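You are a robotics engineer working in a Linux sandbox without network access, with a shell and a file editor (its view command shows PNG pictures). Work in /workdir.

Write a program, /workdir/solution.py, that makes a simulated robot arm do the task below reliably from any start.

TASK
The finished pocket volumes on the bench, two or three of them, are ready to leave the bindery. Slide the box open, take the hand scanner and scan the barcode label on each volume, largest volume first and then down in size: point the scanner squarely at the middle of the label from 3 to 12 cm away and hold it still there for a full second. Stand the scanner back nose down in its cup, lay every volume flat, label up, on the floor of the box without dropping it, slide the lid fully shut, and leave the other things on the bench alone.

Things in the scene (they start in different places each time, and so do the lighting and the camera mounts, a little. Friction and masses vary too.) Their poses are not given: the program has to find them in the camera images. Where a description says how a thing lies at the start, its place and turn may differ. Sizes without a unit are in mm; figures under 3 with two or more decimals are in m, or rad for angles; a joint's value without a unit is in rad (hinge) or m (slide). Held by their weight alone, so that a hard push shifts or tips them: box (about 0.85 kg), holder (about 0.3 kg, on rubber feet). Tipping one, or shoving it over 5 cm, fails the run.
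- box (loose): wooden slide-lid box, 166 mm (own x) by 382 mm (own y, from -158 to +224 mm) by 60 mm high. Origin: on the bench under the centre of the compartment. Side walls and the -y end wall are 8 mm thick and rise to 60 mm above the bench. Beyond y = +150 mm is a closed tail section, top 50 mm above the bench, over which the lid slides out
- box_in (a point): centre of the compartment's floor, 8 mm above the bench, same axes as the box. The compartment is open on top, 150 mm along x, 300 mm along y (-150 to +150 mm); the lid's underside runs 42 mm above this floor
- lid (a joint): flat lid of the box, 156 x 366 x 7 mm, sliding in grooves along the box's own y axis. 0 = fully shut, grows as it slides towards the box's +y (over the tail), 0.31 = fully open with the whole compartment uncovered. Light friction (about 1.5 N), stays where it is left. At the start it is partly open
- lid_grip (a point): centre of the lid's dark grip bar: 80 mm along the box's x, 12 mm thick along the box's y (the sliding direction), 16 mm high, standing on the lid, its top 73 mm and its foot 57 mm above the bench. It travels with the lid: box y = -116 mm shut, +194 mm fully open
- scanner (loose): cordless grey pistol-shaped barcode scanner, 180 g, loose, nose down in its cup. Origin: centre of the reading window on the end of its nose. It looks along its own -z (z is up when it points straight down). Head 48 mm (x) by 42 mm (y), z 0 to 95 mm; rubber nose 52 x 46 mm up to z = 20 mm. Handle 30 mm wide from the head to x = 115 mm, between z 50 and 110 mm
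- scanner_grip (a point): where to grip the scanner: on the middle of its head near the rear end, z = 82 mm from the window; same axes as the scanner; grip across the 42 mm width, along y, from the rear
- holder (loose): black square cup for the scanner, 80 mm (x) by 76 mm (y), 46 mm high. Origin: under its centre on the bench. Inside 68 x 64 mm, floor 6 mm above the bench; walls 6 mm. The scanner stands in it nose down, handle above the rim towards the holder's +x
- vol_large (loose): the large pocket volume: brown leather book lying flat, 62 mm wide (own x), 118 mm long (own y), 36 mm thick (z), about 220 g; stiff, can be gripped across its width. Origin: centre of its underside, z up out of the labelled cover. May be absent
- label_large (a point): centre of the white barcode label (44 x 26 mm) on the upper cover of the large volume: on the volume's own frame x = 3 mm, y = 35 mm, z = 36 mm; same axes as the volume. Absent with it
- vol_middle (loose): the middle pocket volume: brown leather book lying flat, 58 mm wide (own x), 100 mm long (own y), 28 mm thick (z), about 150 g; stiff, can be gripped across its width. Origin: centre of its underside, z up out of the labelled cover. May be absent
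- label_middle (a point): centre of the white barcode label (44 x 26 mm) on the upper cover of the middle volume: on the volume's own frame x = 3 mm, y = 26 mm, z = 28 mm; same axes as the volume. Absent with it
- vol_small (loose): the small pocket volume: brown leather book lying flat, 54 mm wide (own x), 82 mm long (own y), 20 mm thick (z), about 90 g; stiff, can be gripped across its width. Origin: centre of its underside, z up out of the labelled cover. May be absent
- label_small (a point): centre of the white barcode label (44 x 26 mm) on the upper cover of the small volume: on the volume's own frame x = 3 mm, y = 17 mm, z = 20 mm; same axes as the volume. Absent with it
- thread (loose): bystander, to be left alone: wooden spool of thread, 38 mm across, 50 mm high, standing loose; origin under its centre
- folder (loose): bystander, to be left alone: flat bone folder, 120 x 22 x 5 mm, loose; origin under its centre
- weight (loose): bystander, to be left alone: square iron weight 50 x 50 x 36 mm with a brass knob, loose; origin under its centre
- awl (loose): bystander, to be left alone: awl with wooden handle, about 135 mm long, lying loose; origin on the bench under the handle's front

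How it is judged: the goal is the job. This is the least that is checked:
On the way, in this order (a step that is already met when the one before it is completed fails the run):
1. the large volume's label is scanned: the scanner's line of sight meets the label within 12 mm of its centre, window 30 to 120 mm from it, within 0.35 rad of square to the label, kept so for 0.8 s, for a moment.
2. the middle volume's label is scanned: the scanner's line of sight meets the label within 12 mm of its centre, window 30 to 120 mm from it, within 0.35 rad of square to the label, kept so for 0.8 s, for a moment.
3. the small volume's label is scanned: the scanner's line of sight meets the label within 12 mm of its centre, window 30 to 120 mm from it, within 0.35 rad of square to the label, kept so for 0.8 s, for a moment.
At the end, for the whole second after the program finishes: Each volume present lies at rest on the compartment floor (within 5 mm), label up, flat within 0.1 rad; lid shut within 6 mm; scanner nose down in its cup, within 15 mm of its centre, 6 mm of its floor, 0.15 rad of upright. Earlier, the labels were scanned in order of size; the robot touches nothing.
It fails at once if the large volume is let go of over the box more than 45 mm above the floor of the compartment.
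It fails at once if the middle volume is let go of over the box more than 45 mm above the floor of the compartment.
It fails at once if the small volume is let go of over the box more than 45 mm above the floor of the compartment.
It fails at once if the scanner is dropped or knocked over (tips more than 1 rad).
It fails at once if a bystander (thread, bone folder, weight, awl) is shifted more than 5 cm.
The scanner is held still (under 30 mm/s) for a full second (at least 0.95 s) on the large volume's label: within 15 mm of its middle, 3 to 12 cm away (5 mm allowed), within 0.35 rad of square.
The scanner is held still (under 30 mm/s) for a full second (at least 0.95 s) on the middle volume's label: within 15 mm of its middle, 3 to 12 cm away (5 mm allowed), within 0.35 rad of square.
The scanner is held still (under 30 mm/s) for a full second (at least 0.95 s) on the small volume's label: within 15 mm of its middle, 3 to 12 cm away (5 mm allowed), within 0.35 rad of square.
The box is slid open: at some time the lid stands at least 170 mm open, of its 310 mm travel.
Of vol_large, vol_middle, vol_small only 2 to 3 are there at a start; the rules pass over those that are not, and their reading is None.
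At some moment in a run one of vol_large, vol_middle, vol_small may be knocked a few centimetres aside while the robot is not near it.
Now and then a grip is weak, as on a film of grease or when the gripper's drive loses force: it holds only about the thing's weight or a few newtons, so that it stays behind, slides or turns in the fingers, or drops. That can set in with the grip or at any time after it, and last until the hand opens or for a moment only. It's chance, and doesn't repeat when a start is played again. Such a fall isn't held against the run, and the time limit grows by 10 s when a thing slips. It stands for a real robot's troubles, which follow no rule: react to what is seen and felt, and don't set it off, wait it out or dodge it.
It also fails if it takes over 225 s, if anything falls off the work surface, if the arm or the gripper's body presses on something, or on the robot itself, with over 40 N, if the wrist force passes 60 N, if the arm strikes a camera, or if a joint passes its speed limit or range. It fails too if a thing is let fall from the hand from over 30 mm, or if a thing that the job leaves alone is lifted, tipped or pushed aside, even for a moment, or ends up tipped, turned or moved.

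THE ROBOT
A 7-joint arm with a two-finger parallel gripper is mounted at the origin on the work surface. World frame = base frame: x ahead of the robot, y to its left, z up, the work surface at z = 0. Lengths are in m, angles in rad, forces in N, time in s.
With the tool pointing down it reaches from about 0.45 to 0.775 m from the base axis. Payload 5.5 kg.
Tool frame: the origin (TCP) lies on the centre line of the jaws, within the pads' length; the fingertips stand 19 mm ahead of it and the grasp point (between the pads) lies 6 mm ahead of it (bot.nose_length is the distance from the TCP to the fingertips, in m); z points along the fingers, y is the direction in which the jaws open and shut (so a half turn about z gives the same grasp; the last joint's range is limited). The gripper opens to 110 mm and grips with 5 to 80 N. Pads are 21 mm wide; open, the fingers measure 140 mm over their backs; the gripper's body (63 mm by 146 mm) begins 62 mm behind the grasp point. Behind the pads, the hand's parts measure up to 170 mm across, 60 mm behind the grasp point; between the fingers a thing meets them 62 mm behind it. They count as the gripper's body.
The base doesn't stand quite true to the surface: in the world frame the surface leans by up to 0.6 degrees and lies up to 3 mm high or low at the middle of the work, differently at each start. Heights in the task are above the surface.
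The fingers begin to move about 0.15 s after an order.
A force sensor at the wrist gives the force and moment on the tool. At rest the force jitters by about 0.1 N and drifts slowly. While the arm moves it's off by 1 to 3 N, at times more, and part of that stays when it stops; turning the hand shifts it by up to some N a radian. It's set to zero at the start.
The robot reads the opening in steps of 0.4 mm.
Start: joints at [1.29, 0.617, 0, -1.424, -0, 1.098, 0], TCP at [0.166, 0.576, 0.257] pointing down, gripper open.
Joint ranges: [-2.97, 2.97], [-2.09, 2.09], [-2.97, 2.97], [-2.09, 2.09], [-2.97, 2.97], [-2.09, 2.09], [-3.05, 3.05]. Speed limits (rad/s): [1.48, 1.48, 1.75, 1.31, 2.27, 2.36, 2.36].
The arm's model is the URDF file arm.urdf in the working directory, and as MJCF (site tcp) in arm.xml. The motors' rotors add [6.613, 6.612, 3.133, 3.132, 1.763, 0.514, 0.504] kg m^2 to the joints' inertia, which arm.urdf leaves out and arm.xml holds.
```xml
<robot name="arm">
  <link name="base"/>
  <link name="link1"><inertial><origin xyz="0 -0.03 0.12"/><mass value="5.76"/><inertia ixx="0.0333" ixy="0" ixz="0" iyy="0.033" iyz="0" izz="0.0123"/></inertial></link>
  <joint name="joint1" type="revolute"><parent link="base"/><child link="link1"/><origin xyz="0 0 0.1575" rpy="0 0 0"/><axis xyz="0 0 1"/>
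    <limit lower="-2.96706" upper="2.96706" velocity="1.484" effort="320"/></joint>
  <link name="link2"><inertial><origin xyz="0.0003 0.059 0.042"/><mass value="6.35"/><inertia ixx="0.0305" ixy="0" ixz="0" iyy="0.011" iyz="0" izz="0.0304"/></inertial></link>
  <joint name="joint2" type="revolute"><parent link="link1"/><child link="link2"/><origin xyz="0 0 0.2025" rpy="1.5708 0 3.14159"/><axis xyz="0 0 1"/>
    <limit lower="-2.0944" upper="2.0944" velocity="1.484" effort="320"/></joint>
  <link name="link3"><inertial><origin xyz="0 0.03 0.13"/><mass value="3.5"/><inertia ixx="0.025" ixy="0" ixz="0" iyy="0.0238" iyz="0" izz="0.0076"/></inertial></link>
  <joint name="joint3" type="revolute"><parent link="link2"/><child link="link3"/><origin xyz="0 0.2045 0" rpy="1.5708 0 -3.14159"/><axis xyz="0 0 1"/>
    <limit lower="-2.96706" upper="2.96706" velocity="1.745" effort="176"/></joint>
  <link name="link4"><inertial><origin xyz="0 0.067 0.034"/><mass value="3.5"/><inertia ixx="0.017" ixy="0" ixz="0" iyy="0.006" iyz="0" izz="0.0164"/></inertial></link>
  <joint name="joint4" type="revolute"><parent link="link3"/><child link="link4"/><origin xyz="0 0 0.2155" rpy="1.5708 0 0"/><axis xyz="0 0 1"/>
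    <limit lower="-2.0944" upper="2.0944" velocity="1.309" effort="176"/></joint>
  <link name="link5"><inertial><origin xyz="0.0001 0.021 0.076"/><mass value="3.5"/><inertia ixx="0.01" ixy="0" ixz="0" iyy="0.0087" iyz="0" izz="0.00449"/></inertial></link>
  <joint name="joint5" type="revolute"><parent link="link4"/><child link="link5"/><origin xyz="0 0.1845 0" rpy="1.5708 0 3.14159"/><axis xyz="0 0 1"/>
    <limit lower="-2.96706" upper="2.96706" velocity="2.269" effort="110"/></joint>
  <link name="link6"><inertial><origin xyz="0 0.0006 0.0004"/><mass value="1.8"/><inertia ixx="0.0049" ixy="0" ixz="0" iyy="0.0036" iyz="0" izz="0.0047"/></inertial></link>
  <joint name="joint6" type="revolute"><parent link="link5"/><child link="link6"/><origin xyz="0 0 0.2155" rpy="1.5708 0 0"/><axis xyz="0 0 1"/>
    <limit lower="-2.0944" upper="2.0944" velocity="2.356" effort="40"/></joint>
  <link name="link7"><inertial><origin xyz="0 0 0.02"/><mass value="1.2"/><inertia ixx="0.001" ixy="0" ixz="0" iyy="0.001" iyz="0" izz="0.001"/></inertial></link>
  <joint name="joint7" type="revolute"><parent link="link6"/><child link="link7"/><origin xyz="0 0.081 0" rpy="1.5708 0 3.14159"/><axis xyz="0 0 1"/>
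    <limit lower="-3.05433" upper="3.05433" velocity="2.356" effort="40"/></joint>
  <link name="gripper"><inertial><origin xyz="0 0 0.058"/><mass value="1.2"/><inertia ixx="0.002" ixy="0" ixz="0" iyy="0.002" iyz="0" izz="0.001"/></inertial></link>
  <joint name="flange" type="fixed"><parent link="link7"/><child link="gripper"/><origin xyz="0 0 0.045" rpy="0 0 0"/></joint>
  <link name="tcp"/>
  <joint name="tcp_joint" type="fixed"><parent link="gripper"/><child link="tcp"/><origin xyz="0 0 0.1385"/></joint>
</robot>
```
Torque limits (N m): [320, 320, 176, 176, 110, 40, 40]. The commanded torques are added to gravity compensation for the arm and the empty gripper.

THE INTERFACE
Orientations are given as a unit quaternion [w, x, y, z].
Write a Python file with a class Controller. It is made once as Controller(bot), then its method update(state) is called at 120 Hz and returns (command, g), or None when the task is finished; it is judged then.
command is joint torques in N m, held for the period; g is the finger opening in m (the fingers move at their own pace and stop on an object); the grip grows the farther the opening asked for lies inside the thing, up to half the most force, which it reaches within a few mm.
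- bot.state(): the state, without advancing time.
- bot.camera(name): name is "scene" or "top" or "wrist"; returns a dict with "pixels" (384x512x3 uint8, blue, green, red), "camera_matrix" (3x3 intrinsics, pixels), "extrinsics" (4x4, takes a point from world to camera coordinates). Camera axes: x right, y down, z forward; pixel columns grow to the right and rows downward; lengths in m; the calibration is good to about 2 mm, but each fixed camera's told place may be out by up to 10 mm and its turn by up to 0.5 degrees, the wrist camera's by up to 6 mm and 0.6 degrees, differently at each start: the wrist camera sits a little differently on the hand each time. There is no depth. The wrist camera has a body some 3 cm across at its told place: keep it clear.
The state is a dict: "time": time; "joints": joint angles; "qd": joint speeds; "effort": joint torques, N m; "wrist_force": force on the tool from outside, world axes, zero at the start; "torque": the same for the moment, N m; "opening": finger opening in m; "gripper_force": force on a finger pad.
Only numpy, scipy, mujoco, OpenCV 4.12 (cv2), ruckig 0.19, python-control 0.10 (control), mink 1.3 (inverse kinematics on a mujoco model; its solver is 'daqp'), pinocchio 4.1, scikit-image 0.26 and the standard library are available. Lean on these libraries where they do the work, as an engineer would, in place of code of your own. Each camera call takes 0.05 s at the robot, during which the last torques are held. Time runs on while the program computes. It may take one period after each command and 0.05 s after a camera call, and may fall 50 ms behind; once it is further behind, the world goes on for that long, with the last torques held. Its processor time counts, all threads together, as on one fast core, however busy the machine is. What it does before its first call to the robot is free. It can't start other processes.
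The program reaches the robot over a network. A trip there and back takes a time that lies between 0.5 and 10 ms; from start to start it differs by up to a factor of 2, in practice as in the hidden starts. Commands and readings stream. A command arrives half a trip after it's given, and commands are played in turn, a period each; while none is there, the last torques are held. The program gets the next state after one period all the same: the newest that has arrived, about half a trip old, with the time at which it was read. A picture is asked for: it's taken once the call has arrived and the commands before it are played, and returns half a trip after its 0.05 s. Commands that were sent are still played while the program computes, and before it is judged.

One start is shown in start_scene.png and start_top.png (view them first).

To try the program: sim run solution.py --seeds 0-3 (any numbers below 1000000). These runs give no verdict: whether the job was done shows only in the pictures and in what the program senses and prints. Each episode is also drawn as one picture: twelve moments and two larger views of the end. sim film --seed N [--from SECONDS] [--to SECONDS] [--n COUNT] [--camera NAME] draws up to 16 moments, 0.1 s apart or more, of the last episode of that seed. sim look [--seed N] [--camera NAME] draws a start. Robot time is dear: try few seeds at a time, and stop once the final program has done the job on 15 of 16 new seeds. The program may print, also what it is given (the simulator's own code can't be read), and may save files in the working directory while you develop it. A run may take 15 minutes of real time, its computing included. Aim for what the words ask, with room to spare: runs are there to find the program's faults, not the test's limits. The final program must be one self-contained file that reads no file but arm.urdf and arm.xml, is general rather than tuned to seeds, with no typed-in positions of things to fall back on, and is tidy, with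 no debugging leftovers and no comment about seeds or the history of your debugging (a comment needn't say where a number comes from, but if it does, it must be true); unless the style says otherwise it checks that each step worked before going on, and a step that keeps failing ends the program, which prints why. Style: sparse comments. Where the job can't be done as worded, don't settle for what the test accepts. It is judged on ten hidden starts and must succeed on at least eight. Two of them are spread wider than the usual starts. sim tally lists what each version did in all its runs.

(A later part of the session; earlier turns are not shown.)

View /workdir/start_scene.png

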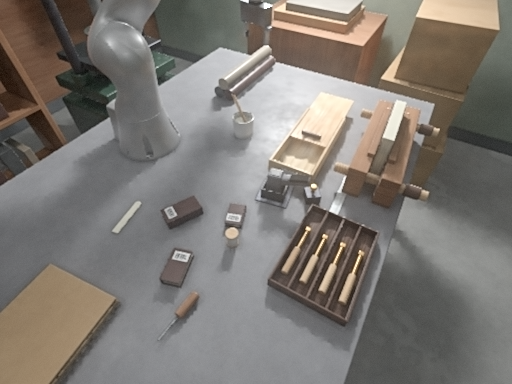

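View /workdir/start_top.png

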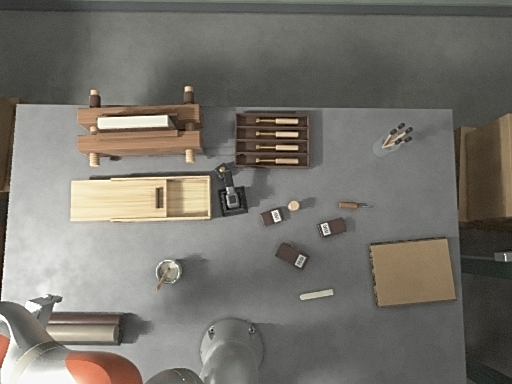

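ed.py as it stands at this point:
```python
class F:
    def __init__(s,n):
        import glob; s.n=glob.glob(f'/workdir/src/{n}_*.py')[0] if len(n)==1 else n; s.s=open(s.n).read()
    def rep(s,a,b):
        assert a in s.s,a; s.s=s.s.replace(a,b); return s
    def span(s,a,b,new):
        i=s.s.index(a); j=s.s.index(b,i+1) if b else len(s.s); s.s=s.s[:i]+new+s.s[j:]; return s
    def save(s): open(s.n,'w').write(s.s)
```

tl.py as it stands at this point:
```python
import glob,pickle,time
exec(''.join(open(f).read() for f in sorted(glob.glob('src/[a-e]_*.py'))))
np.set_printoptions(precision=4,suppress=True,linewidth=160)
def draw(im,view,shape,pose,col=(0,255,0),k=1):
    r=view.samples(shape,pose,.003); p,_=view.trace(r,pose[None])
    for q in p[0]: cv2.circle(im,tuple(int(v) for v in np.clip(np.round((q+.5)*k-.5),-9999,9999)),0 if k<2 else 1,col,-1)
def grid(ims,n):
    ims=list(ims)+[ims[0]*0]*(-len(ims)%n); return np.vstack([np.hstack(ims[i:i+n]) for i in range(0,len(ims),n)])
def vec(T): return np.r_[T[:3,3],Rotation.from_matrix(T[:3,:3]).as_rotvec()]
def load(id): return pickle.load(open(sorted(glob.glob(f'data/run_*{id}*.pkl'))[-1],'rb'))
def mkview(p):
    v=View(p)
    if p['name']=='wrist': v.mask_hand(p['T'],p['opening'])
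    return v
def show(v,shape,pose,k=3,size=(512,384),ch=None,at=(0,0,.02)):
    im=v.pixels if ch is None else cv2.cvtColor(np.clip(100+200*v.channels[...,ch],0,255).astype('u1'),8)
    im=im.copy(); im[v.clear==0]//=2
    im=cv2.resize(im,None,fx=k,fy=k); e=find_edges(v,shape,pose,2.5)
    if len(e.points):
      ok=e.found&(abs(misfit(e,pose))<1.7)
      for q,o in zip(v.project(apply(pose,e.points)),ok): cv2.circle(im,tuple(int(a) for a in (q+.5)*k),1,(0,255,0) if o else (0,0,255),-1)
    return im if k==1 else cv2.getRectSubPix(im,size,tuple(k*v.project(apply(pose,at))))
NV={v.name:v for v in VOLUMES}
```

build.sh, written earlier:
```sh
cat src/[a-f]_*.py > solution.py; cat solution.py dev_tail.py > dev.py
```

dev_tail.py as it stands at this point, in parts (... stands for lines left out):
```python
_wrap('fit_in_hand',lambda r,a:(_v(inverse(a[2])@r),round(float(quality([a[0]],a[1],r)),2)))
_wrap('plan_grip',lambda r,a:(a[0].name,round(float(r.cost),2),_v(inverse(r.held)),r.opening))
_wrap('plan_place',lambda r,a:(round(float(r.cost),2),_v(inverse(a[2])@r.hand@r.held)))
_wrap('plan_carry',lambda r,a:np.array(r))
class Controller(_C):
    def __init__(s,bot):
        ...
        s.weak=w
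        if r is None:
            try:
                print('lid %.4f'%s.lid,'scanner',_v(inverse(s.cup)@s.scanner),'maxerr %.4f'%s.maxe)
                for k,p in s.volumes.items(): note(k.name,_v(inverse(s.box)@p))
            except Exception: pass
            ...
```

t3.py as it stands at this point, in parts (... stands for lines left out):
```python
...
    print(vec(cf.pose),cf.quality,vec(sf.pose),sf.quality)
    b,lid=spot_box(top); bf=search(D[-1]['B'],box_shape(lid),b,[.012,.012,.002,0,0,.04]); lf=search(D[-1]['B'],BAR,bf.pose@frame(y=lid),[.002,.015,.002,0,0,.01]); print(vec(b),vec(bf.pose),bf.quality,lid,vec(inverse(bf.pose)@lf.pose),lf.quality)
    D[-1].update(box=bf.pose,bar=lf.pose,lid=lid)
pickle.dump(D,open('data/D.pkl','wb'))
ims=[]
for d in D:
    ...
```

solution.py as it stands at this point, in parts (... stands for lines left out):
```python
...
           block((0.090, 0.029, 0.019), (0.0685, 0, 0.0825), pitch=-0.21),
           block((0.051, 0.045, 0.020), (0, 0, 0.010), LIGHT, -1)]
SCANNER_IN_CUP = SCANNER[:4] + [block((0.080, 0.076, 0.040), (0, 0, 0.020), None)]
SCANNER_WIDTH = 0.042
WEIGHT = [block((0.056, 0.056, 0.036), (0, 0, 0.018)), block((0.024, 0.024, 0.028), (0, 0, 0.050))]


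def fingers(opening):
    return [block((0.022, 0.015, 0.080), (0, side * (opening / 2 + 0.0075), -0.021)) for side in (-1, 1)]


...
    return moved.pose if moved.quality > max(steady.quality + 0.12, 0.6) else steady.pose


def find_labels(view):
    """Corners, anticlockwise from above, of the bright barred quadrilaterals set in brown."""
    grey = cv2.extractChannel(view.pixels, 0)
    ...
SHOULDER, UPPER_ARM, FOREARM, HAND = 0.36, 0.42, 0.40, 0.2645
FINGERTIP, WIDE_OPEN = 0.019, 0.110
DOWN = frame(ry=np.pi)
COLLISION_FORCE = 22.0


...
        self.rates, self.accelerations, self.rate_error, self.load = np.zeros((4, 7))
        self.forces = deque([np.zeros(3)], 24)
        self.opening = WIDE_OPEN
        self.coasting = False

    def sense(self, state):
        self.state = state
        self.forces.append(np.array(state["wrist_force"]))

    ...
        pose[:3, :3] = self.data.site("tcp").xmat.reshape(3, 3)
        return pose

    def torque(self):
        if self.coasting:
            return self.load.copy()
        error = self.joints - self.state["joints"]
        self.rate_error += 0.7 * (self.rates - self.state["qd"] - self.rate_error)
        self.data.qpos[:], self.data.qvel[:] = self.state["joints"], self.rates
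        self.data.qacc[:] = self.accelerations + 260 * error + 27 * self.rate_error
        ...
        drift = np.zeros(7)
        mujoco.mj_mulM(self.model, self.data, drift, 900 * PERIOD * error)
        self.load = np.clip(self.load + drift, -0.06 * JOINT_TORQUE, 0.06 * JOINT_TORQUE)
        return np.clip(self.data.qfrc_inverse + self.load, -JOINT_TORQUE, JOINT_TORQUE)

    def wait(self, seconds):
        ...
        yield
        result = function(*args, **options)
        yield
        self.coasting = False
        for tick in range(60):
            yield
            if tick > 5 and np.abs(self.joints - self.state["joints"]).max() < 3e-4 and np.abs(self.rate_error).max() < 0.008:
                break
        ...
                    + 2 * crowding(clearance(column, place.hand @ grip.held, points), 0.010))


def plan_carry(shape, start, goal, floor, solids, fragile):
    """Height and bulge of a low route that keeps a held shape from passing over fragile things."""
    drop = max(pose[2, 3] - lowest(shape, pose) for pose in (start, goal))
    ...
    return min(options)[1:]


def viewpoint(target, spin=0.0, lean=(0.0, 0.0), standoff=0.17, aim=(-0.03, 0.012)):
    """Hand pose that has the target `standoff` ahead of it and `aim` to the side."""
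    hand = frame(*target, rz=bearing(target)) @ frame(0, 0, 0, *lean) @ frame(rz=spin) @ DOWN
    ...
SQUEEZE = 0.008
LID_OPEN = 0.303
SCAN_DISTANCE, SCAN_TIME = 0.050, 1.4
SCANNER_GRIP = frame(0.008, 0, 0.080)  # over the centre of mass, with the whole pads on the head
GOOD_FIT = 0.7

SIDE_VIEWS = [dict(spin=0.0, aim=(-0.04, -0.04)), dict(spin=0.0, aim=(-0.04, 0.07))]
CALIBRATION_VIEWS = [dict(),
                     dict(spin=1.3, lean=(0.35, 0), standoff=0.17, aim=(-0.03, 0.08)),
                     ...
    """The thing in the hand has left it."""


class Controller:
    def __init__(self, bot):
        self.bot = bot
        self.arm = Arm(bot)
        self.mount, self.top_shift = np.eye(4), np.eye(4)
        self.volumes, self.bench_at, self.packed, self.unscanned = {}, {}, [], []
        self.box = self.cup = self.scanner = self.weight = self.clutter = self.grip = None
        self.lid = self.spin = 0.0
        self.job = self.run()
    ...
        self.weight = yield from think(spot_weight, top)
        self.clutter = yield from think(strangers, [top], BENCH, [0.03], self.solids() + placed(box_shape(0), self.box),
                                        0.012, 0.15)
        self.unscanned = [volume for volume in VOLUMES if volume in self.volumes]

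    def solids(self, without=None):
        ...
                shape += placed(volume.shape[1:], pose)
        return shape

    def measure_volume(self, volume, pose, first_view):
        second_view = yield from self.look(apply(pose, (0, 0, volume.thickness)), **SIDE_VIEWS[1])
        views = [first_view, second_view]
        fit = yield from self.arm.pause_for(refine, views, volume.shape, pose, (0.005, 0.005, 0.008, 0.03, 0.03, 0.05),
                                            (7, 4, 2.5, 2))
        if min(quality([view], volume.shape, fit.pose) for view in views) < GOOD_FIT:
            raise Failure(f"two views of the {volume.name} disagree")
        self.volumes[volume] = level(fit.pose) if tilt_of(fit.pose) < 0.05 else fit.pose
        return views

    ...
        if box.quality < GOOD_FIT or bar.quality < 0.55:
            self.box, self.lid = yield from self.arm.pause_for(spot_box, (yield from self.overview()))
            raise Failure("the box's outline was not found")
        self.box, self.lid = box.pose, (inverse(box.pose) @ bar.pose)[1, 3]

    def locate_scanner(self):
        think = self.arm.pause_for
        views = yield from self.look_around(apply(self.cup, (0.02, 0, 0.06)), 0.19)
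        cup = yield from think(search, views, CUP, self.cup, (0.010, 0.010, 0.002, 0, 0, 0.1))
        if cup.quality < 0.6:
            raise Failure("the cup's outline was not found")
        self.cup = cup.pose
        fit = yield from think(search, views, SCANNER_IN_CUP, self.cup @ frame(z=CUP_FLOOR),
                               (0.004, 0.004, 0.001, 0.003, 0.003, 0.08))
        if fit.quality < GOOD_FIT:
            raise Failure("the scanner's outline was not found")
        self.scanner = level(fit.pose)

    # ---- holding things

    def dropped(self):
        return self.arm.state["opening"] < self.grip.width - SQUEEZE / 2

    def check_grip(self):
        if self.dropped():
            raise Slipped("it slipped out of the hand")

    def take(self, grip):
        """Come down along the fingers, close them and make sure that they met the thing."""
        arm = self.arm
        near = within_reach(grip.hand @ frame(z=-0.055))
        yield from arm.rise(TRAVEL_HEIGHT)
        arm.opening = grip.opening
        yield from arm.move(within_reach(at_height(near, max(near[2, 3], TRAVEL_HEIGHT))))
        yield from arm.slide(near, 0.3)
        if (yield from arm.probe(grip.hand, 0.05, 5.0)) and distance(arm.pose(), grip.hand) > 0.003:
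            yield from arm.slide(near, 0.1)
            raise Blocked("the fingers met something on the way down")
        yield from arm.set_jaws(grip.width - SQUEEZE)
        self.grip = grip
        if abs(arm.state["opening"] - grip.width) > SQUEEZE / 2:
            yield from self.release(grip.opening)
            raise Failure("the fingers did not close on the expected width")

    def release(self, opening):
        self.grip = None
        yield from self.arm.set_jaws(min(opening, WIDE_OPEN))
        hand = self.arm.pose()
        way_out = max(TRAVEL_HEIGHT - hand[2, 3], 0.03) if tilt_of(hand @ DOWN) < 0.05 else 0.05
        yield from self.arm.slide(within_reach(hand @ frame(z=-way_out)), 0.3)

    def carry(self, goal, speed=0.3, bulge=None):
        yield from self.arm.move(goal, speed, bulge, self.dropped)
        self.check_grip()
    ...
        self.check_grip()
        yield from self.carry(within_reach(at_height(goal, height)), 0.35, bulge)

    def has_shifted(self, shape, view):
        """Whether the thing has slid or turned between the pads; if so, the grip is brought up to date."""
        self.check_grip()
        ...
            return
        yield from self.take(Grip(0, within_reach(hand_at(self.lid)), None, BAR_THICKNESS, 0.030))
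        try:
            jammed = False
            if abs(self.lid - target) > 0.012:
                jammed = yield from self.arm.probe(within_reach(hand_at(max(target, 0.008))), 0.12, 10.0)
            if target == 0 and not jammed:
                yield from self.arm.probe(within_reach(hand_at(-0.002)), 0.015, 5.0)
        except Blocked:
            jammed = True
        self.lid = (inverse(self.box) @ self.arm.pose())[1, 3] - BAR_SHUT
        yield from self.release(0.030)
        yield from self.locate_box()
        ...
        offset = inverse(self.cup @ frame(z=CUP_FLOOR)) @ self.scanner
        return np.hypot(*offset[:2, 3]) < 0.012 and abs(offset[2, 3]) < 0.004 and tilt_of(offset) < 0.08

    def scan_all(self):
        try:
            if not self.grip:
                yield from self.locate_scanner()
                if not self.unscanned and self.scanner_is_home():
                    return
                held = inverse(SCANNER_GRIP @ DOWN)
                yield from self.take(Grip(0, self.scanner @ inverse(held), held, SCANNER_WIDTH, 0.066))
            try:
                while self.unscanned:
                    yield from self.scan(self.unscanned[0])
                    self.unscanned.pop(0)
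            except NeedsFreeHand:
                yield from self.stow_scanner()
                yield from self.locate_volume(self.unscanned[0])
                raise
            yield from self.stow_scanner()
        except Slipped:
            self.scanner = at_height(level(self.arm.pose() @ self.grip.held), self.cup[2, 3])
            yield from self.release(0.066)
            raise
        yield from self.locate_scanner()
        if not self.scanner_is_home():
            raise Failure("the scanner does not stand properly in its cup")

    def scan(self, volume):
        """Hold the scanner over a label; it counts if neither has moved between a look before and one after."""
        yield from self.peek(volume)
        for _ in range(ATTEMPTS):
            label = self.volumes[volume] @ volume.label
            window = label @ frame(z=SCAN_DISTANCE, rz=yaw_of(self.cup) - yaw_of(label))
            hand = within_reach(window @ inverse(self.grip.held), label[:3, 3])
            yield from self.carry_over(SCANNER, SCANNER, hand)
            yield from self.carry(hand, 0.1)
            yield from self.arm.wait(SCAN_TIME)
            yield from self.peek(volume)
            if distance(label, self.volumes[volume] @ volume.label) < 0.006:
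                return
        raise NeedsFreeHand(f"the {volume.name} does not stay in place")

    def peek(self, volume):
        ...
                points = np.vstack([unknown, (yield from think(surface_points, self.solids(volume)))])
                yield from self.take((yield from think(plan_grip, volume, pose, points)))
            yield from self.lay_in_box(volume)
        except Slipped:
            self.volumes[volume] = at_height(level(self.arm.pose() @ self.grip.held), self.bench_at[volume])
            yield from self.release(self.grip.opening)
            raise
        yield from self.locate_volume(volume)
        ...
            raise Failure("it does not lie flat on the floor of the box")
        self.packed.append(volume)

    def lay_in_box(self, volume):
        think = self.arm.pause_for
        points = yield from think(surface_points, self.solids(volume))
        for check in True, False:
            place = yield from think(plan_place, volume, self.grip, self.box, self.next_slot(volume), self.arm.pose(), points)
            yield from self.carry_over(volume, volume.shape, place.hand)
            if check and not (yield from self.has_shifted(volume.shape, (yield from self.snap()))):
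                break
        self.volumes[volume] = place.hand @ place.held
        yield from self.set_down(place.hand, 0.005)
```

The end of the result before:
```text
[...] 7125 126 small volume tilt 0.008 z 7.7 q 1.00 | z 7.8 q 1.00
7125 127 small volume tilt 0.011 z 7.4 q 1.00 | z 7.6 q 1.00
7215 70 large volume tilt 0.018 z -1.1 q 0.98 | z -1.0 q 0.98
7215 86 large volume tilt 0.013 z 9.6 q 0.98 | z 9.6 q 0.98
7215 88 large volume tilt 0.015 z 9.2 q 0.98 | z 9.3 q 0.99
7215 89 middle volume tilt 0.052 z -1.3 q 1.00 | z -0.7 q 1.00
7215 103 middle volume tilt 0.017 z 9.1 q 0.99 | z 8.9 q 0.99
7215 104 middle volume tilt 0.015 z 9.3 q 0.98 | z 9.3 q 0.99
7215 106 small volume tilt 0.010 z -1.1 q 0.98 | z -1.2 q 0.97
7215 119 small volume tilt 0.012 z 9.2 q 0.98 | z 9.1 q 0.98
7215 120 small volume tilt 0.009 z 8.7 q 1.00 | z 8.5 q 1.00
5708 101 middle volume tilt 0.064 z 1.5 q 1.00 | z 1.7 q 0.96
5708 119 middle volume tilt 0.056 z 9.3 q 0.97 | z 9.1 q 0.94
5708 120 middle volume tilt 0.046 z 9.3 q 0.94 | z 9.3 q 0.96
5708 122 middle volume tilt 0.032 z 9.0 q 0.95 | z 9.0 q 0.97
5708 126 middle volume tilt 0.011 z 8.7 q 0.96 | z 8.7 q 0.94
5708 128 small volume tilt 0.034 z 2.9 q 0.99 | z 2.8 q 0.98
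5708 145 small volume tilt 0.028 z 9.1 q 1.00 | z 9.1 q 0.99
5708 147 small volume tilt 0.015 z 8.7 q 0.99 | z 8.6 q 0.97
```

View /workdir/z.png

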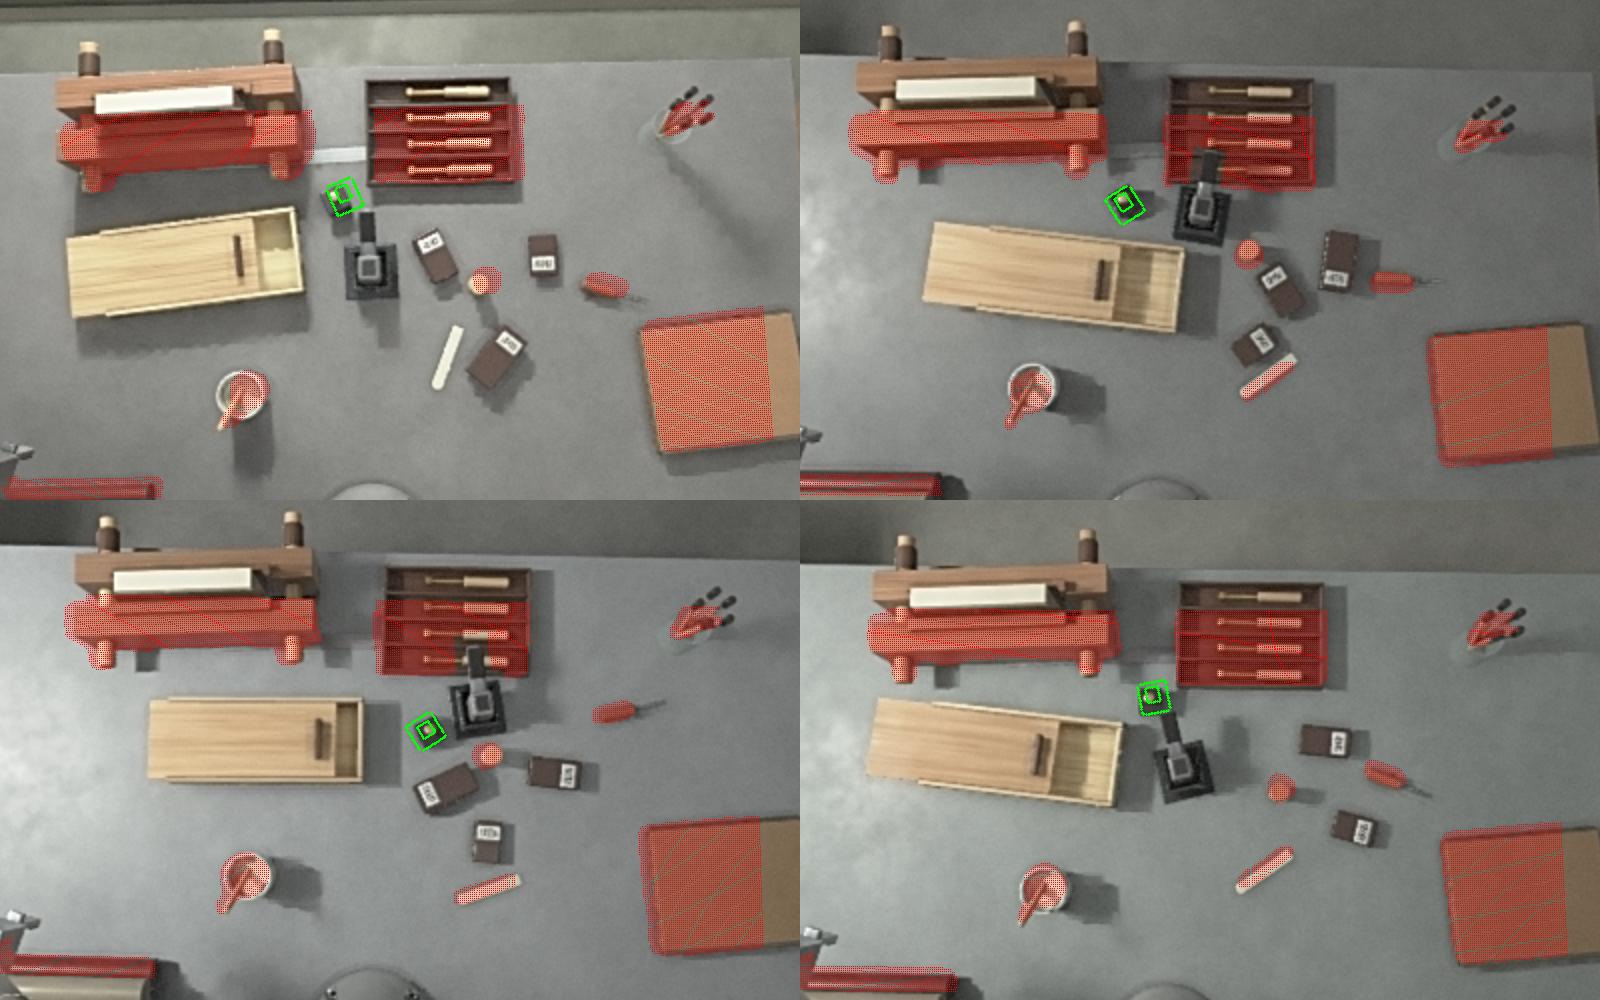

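```bash
cd /workdir; python - <<'EOF'
from ed import F
f=F('d')
f.rep("        self.coasting = False\n\n    def sense","        self.coasting = False\n        self.soft_axes = None\n\n    def sense")
f.rep('''        error = self.joints - self.state["joints"]
''','''        error, press = self.joints - self.state["joints"], 0.0
        if self.soft_axes is not None:
            jacobian = self.jacobian()
            error = error - np.linalg.pinv(jacobian)[:, :3] @ self.soft_axes @ self.soft_axes.T @ jacobian[:3] @ error
            press = -PRESS_FORCE * jacobian[2]
''').rep("self.data.qfrc_inverse + self.load,","self.data.qfrc_inverse + self.load + press,")
f.rep("COLLISION_FORCE = 22.0","COLLISION_FORCE, PRESS_FORCE = 22.0, 8.0")
f.rep('''    def torque(self):''','''    def jacobian(self):
        self.pose(self.state["joints"])
        mujoco.mj_comPos(self.model, self.data)
        jacobian = np.zeros((6, 7))
        mujoco.mj_jacSite(self.model, self.data, jacobian[:3], jacobian[3:], self.model.site("tcp").id)
        return jacobian

    @contextmanager
    def pressing(self, soft_axes):
        """Bear down lightly, and give way along the directions that are the columns of `soft_axes`."""
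        self.soft_axes = soft_axes
        try:
            yield
        finally:
            self.soft_axes = None
            self.joints = joints_for(self.pose(self.state["joints"]))

    def torque(self):''')
f.save()
F('a').rep("from copy","from contextlib import contextmanager\nfrom copy").save()

f=F('c')
f.s+='''def bulky(points):
    """Which points of the bench chart belong to patches larger than any loose tool."""
    cells = tuple(np.round((points[:, :2] - BENCH.low) / BENCH.cell).astype(int).T)
    mask = np.zeros(BENCH.x.shape, np.uint8)
    mask[cells] = 1
    _, patches, stats, _ = cv2.connectedComponentsWithStats(mask)
    return stats[patches[cells], cv2.CC_STAT_AREA] * BENCH.cell ** 2 > 0.008


'''
f.save()

f=F('e')
f.span("def plan_carry(","def viewpoint",'''def column_of(shape):
    """The space above and below a shape."""
    extent = np.vstack([corners_of(part) for part in shape])
    return [block((*np.ptp(extent[:, :2], axis=0), 0.6), (extent.max(0) + extent.min(0)) / 2)]


def plan_carry(shape, start, goal, floor, solids, fragile, fixtures):
    """Height and bulge of a low route that keeps a held shape off the fixtures and away from fragile things."""
    drop = max(pose[2, 3] - lowest(shape, pose) for pose in (start, goal))
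    column = column_of(shape)
    solids = solids[solids[:, 2] > floor - 0.006]
    options = []
    for bulge in (None, 0.0, -0.04, 0.04, -0.08, 0.08, -0.12, -0.16):
        poses = route(*(within_reach(at_height(pose, floor + drop)) for pose in (start, goal)), bulge, 21)
        bow = abs(bulge or 0.0)
        if bulge != 0 and (bow > 0.35 * np.hypot(*(goal - start)[:2, 3]) or not all(map(reachable, poses))):
            continue
        height, cost = floor, 5 * bow
        for pose in poses:
            tall = around(solids, pose, 0.17)
            if clearance(column, pose, tall) < 0.010 + 0.1 * tilt_of(pose @ DOWN):
                height = max(height, tall[:, 2].max() + 0.018)
            cost += ramp(clearance(column, pose, around(fragile, pose, 0.17)), 0.04, 0.0)
            cost += 20 * ramp(clearance(column, pose, around(fixtures, pose, 0.10)), 0.025, 0.0)
        options.append((cost + 100 * (height - floor), height + drop, bulge))
    return min(options, key=lambda option: option[0])[1:]


def free_spot(shape, pose, points):
    """The pose, shifted sideways as little as will leave the bench under the shape clear."""
    column, points = column_of(placed(shape, pose)), around(points, pose, 0.35)
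    best_cost, best = np.inf, pose
    for radius in np.arange(0, 0.2, 0.03):
        for angle in turns(10 if radius else 1):
            shift = frame(radius * np.cos(angle), radius * np.sin(angle))
            if 10 * radius < best_cost and 0.42 < np.hypot(*(shift @ pose)[:2, 3]) < 0.72:
                cost = 10 * radius + crowding(clearance(column, shift, points), 0.025)
                best_cost, best = (cost, shift @ pose) if cost < best_cost else (best_cost, best)
    return best


def plan_scanner_grip(pose, points):
    """Across the head and over the centre of mass; if the scanner lies on its side, across the front of the head."""
    points = around(points, pose, 0.25)
    options = []
    for pitch, flip in product(np.linspace(-1.2, 1.2, 17), (0, np.pi)):
        for pads, width in (frame(0.008, 0, 0.074), SCANNER_WIDTH), (frame(0, 0, 0.033, rz=np.pi / 2), 0.050):
            tool = pads @ frame(rz=flip) @ frame(ry=pitch) @ frame(z=0.006 if width == SCANNER_WIDTH else 0.012) @ DOWN
            hand = pose @ tool
            cost = 2 * pitch ** 2 + 2 * tilt_of(hand @ DOWN) ** 2 + 0.2 * flip + 2 * (width != SCANNER_WIDTH)
            if lowest(fingers(width + 0.024) + hand_body(width), hand) > 0.005 and (width == SCANNER_WIDTH or abs(pitch) > 0.7):
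                options.append(Grip(cost, hand, inverse(tool), width, width + 0.024))
    return cheapest(options, lambda grip: hand_crowding(grip.hand, grip.opening, points))


def plan_standing(grip, start, bench, points):
    """Hand pose that stands the held scanner upright on a free patch of the bench."""
    options = []
    for yaw in turns(12):
        upright = free_spot(SCANNER, frame(*start[:2, 3], bench, rz=yaw), points)
        hand = upright @ inverse(grip.held)
        cost = np.abs(joints_for(hand) - joints_for(start)).max() - np.cos(yaw - bearing(upright[:3, 3]))
        options.append(grip._replace(hand=hand, cost=cost))
    return cheapest(options, lambda option: hand_crowding(option.hand, grip.opening, points)
                    + crowding(clearance(column_of(SCANNER), option.hand @ grip.held, points), 0.02)
                    + 50 * (not all(map(reachable, route(at_height(start, 0.14), at_height(option.hand, 0.14)))))).hand


''')
f.save()

f=F('f')
f.rep("SCANNER_GRIP = frame(0.008, 0, 0.080)  # over the centre of mass, with the whole pads on the head\n","WEAK_GRIP = 18.0\n")
f.rep("dict(spin=0.0, aim=(-0.04, -0.04)), dict(spin=0.0, aim=(-0.04, 0.07))","dict(aim=(-0.04, -0.045)), dict(aim=(-0.04, 0.075))")
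f.rep('''class Controller:''','''class Weakened(Failure):
    """The pads have lost their force."""


class NeedsFreeHand(Failure):
    """The scanner has to be put back before scanning can go on."""


class Controller:''')
f.rep("self.weight = self.clutter = self.grip = None","self.weight = self.grip = None\n        self.clutter = self.fixtures = self.box_start = None")
f.rep("        self.unscanned = [volume for","        self.fixtures = self.clutter[bulky(self.clutter)][::3]\n        self.unscanned = [volume for")
f.rep('''    def measure_volume(''','''    def fragile(self, without):
        """Points on the things that nothing should fall on."""
        others = [part for volume, pose in self.volumes.items() if volume is not without
                  for part in placed(volume.shape[1:], pose)]
        return np.vstack([self.clutter[::3],
                          surface_points(placed(WEIGHT, self.weight) + placed(CUP[:2], self.cup) + others, 0.012)])

    def obstacles(self, without):
        return np.vstack([self.fragile(without), surface_points(placed(box_shape(0)[:1], self.box), 0.02)])

    def measure_volume(''')
f.rep('''        if min(quality([view], volume.shape, fit.pose)''','''        if tilt_of(fit.pose) < 0.12:  # propped on another thing, it would lean more
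            fit = yield from self.arm.pause_for(refine, views, volume.shape, level(fit.pose), (0.005, 0.005, 0.008, 0, 0, 0.05))
        if min(quality([view], volume.shape, fit.pose)''').rep("level(fit.pose) if tilt_of(fit.pose) < 0.05 else fit.pose","fit.pose")
f.rep('''        self.box, self.lid = box.pose, (inverse(box.pose) @ bar.pose)[1, 3]
''','''        self.box, self.lid = box.pose, (inverse(box.pose) @ bar.pose)[1, 3]
        if self.box_start is None:
            self.box_start = self.box
        if distance(self.box, self.box_start) > 0.04:
            raise Failure("the box has been pushed out of its place")
''')
f.span("    def locate_scanner(","    def take(",'''    def locate_scanner(self):
        think = self.arm.pause_for
        if distance(self.scanner, self.cup) < 0.06:
            views = yield from self.look_around(apply(self.cup, (0.02, 0, 0.06)), 0.19)
            cup = yield from think(search, views, CUP, self.cup, (0.010, 0.010, 0.002, 0, 0, 0.1))
            if cup.quality > 0.6:
                self.cup = cup.pose
                fit = yield from think(search, views, SCANNER_IN_CUP, self.cup @ frame(z=CUP_FLOOR),
                                       (0.004, 0.004, 0.001, 0.003, 0.003, 0.08))
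                if fit.quality > GOOD_FIT:
                    self.scanner = level(fit.pose)
                    return
        yield from self.find_stray_scanner()

    def find_stray_scanner(self):
        """Try each way the scanner can come to rest near where it was last known."""
        views = []
        for how in SIDE_VIEWS + [dict(spin=1.0, lean=(0.25, 0.2))]:
            views.append((yield from self.look((*apply(self.scanner, SCANNER_MIDDLE)[:2], 0.04), standoff=0.24, **how)))
        fits = []
        for turn in 0, 0.7, -0.7, 1.5, -1.5:
            for rest in [np.eye(4)] + SCANNER_RESTS:
                guess = level(self.scanner) @ frame(rz=turn) @ rest if fits else self.scanner
                fits.append((yield from self.arm.pause_for(fit_stray_scanner, views, guess)))
                if fits[-1].quality > 0.82:
                    break
            if best_of(fits).quality > GOOD_FIT:
                pose = best_of(fits).pose
                self.scanner = level(pose) if tilt_of(pose) < 0.05 else pose
                return
        raise Failure("the scanner's outline was not found")

    # ---- holding things

    def dropped(self):
        return self.arm.state["opening"] < self.grip.width - SQUEEZE / 2

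    def faltering(self):
        return self.dropped() or self.arm.state["gripper_force"] < WEAK_GRIP

    def check_grip(self):
        if self.dropped():
            raise Slipped("it slipped out of the hand")

''')
f.span("    def carry(self","    def has_shifted",'''    def carry(self, goal, speed, bulge=None):
        """Move with a thing in the hand, halting if the grip gives way."""
        while (yield from self.arm.move(goal, speed, bulge, self.faltering)):
            self.check_grip()
            if self.faltering():
                raise Weakened("the grip went weak")
            return False
        return True

    def carry_over(self, thing, shape, goal):
        """Lift the held thing and take it to above the hand pose `goal`."""
        def plan(floor):
            return plan_carry(placed(shape, self.grip.held), self.arm.pose(), goal, floor,
                              surface_points(self.solids(thing), 0.012), self.fragile(thing), self.fixtures)

        for sag in 0.0, 0.008, 0.016:
            height, bulge = yield from self.arm.pause_for(plan, self.bench() + CARRY_HEIGHT + sag)
            hand = self.arm.pose()
            lifted = hand[2, 3] > height - 0.004 or (yield from self.carry(within_reach(at_height(hand, height)), 0.15))
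            if lifted and (yield from self.carry(within_reach(at_height(goal, height)), 0.3, bulge)):
                return
        raise Weakened("the grip keeps faltering")

    def give_up_grip(self, thing, shape):
        """Get a weakly held thing down at once, or open the empty hand; returns where to look for the thing."""
        arm, grip = self.arm, self.grip
        hand, shape = arm.pose(), placed(shape, grip.held)
        if not self.dropped() and arm.state["gripper_force"] > 0.5:
            rest = grip.hand
            if np.hypot(*(hand - rest)[:2, 3]) > 0.005:
                rest = self.resting_place(thing, shape, hand)
                yield from arm.slide(within_reach(at_height(rest, hand[2, 3])), 0.3, self.dropped)
            cut = self.dropped() or (yield from arm.slide(within_reach(frame(z=0.02) @ rest), 0.25, self.dropped))
            if not cut:
                yield from arm.probe(within_reach(rest), 0.04, 4.0, self.dropped)
        pose = arm.pose() @ grip.held
        yield from self.release(grip.opening)
        return at_height(pose, self.bench())

    def resting_place(self, thing, shape, hand):
        """The nearest hand pose at which a held thing would stand on something safe."""
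        below = frame(z=self.bench() - lowest(shape, hand)) @ hand
        origin = (hand @ self.grip.held)[:3, 3]
        if thing is SCANNER and np.linalg.norm(origin[:2] - self.cup[:2, 3]) < 0.05:
            return self.cup @ frame(z=CUP_FLOOR) @ inverse(self.grip.held)
        if thing is not SCANNER and self.over_compartment(origin):
            return self.place
        return free_spot(shape, below, self.obstacles(thing))

''')
f.rep("        while (yield from self.arm.move(goal, speed, bulge, self.faltering)):\n            self.check_grip()\n            if self.faltering():\n                raise Weakened(\"the grip went weak\")\n            return False\n        return True\n",
'''        halted = yield from self.arm.move(goal, speed, bulge, self.faltering)
        self.check_grip()
        if self.faltering():
            raise Weakened("the grip went weak")
        return not halted
''').rep("halting if the grip gives way.","halting if the grip gives way; returns whether it arrived.")
f.rep("self.fixtures = self.box_start = None","self.fixtures = self.box_start = self.place = None")
f.span("        try:\n            jammed = False","        self.lid = (inverse(self.box) @ self.arm",'''        # A stiff arm would lift the box on a leaning bench and drag it along; bearing down pins it instead.
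        with self.arm.pressing(self.box[:3, [0, 2]]):
            try:
                jammed = yield from self.arm.probe(within_reach(hand_at(max(target, 0.008))), 0.12, 7.0)
                if target == 0 and not jammed:
                    yield from self.arm.probe(within_reach(hand_at(-0.002)), 0.015, 4.0)
            except Blocked:
                jammed = True
''')
f.span("    def scan_all(","    def scan(self",'''    def scan_all(self):
        try:
            if not self.grip:
                yield from self.locate_scanner()
                if not self.unscanned and self.scanner_is_home():
                    return
                yield from self.take_scanner()
            try:
                while self.unscanned:
                    yield from self.scan(self.unscanned[0])
                    self.unscanned.pop(0)
            except NeedsFreeHand:
                yield from self.stow_scanner()
                yield from self.locate_volume(self.unscanned[0])
                raise
            yield from self.stow_scanner()
        except (Slipped, Weakened):
            self.scanner = yield from self.give_up_grip(SCANNER, SCANNER)
            raise
        yield from self.locate_scanner()
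        if not self.scanner_is_home():
            raise Failure("the scanner does not stand properly in its cup")

    def take_scanner(self):
        """Grip the scanner from the rear, standing it up first if it has fallen over."""
        think = self.arm.pause_for
        for _ in range(ATTEMPTS):
            points = np.vstack([self.clutter, surface_points(self.solids(SCANNER), 0.01)])
            yield from self.take((yield from think(plan_scanner_grip, self.scanner, points)))
            if turn_between(self.grip.held, DOWN) < 0.2:
                return
            hand = yield from think(plan_standing, self.grip, self.arm.pose(), self.bench(), self.obstacles(SCANNER))
            yield from self.carry_over(SCANNER, SCANNER, hand)
            self.scanner = hand @ self.grip.held
            yield from self.set_down(hand, 0.012)
            yield from self.locate_scanner()
        raise Failure("the scanner cannot be gripped from the rear")

''')
f.rep('''            yield from self.carry(hand, 0.1)
            yield from self.arm.wait(SCAN_TIME)
''','''            if not (yield from self.carry(hand, 0.1)):
                continue
            yield from self.arm.wait(SCAN_TIME)
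''')
f.rep('''        except Slipped:
            self.volumes[volume] = at_height(level(self.arm.pose() @ self.grip.held), self.bench_at[volume])
            yield from self.release(self.grip.opening)
''','''        except (Slipped, Weakened):
            self.volumes[volume] = yield from self.give_up_grip(volume, volume.shape)
''')
f.span("    def lay_in_box",None,'''    def lay_in_box(self, volume):
        def plan():
            fixtures = [self.fixtures + (0, 0, z) for z in (0.05, 0.11)]  # their height is not known
            points = np.vstack([surface_points(self.solids(volume))] + fixtures)
            return plan_place(volume, self.grip, self.box, self.next_slot(volume), self.arm.pose(), points).hand

        for check in True, False:
            self.place = yield from self.arm.pause_for(plan)
            yield from self.carry_over(volume, volume.shape, self.place)
            if check and not (yield from self.has_shifted(volume.shape, (yield from self.snap()))):
                break
        self.volumes[volume] = self.place @ self.grip.held
        yield from self.set_down(self.place, 0.005)
''')
f.save()
F('b').rep("SCANNER_WIDTH = 0.042\n",'''SCANNER_WIDTH = 0.042
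SCANNER_MIDDLE = (0.025, 0, 0.065)
# Standing on the bench or on a volume, propped on its handle, on either side and on its back.
SCANNER_RESTS = [frame(), frame(z=0.03), frame(0.007, 0, 0.017, ry=0.73), frame(0, -0.023, 0.022, rx=np.pi / 2),
                 frame(0, 0.023, 0.022, rx=-np.pi / 2), frame(-0.026, 0, 0.025, ry=-np.pi / 2)]
''').save()
F('c').rep("def find_labels(",'''def fit_stray_scanner(views, guess):
    """A wide search at low resolution and then a narrow one, both turning about the scanner's middle."""
    middle = frame(*apply(guess, SCANNER_MIDDLE))
    offset = inverse(middle) @ guess
    shape = placed(SCANNER, offset)
    rough = search([view.halved() for view in views], shape, middle, (0.022, 0.022, 0.007, 0.1, 0.1, 0.3), 500, (4, 3, 2, 1.5))
    fit = search(views, shape, rough.pose, (0.003, 0.003, 0.004, 0.08, 0.08, 0.05), 150, (3, 3, 1.5))
    return Fit(fit.pose @ offset, fit.quality)


def find_labels(''').save()
F('dev_tail.py').rep("print('lid %.4f'%s.lid,","print('lid %.4f'%s.lid,'boxmoved %.4f'%distance(s.box,s.box_start),").rep("_wrap('plan_carry',lambda r,a:np.array(r))","_wrap('plan_carry',lambda r,a:(round(float(r[0]),3),r[1]))\n_wrap('fit_stray_scanner',lambda r,a:(_v(r.pose),round(float(r.quality),2)))\n_wrap('plan_scanner_grip',lambda r,a:(round(float(r.cost),2),_v(inverse(r.held)@DOWN),r.width))\n_wrap('plan_standing',lambda r,a:_v(r@a[0].held))").save()
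EOF
cat > t9.py <<'EOF'
from tl import *
# knob height: carve its brass pixels from the side views
for d in pickle.load(open('data/D.pkl','rb')):
    w=spot_weight(d['top']); ch=Chart(w,(-.04,-.04),(.04,.04),.001); o=[]
    for z in np.arange(.04,.09,.002):
        r=[(sample(v.channels,v.project(ch.points(z)))[...,1]>.5)|(sample(v.clear,v.project(ch.points(z)))<.9) for v in d['S']+d['B']]
        if np.all(r,0).any(): o.append(z)
    print(max(o))
EOF
python t9.py; sh build.sh; sim run dev.py --seeds 2-5
```

```text
0.08800000000000005
0.07000000000000003
0.06800000000000003
seed 2: ran (131.77 s, 0.97 s of it while the program computed)
  peaks (forces smoothed over 0.04 s; joint_speed as a share of its limit): {'wrist_N': 14.02, 'joint_speed': 0.7}
  printed:
    id 217762_7125
    130.2 Done: the volumes are scanned and packed, and the box is shut.
    130.5 lid -0.0008 boxmoved 0.0003 scanner [0.0001 0.0002 0.0052 0.     0.     0.0024] maxerr 0.0024
seed 3: ran (137.75 s, 1.11 s of it while the program computed)
  peaks (forces smoothed over 0.04 s; joint_speed as a share of its limit): {'wrist_N': 9.72, 'joint_speed': 0.7}
  printed:
    id 217762_7215
    136.1 Done: the volumes are scanned and packed, and the box is shut.
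    136.4 lid 0.0004 boxmoved 0.0001 scanner [ 0.0001 -0.0003  0.0056  0.      0.      0.0002] maxerr 0.0011
seed 4: ran (114.7 s, 1.07 s of it while the program computed)
  peaks (forces smoothed over 0.04 s; joint_speed as a share of its limit): {'wrist_N': 9.65, 'joint_speed': 0.7}
  printed:
    id 217762_5708
    113.1 Done: the volumes are scanned and packed, and the box is shut.
    113.4 lid 0.0004 boxmoved 0.0023 scanner [-0.     -0.0003  0.0039  0.      0.      0.0042] maxerr 0.0011
seed 5: ran (144.02 s, 0.79 s of it while the program computed)
  peaks (forces smoothed over 0.04 s; joint_speed as a share of its limit): {'wrist_N': 14.31, 'joint_speed': 0.7}
  printed:
    id 217763_7189
    72.8 WEAK 24.1 0.061731 [ 0.5221 -0.334   0.0244]
    75.7 Retrying packing the large volume: the grip went weak.
    142.4 Done: the volumes are scanned and packed, and the box is shut.
    142.7 lid 0.0003 boxmoved 0.0002 scanner [ 0.     -0.001   0.0053  0.      0.     -0.0008] maxerr 0.0028
seed 2 drawn, picture: /workdir/pics/film_14_2.png
seed 3 drawn, picture: /workdir/pics/film_14_3.png
seed 4 drawn, picture: /workdir/pics/film_14_4.png
seed 5 drawn, picture: /workdir/pics/film_14_5.png
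4 run
```

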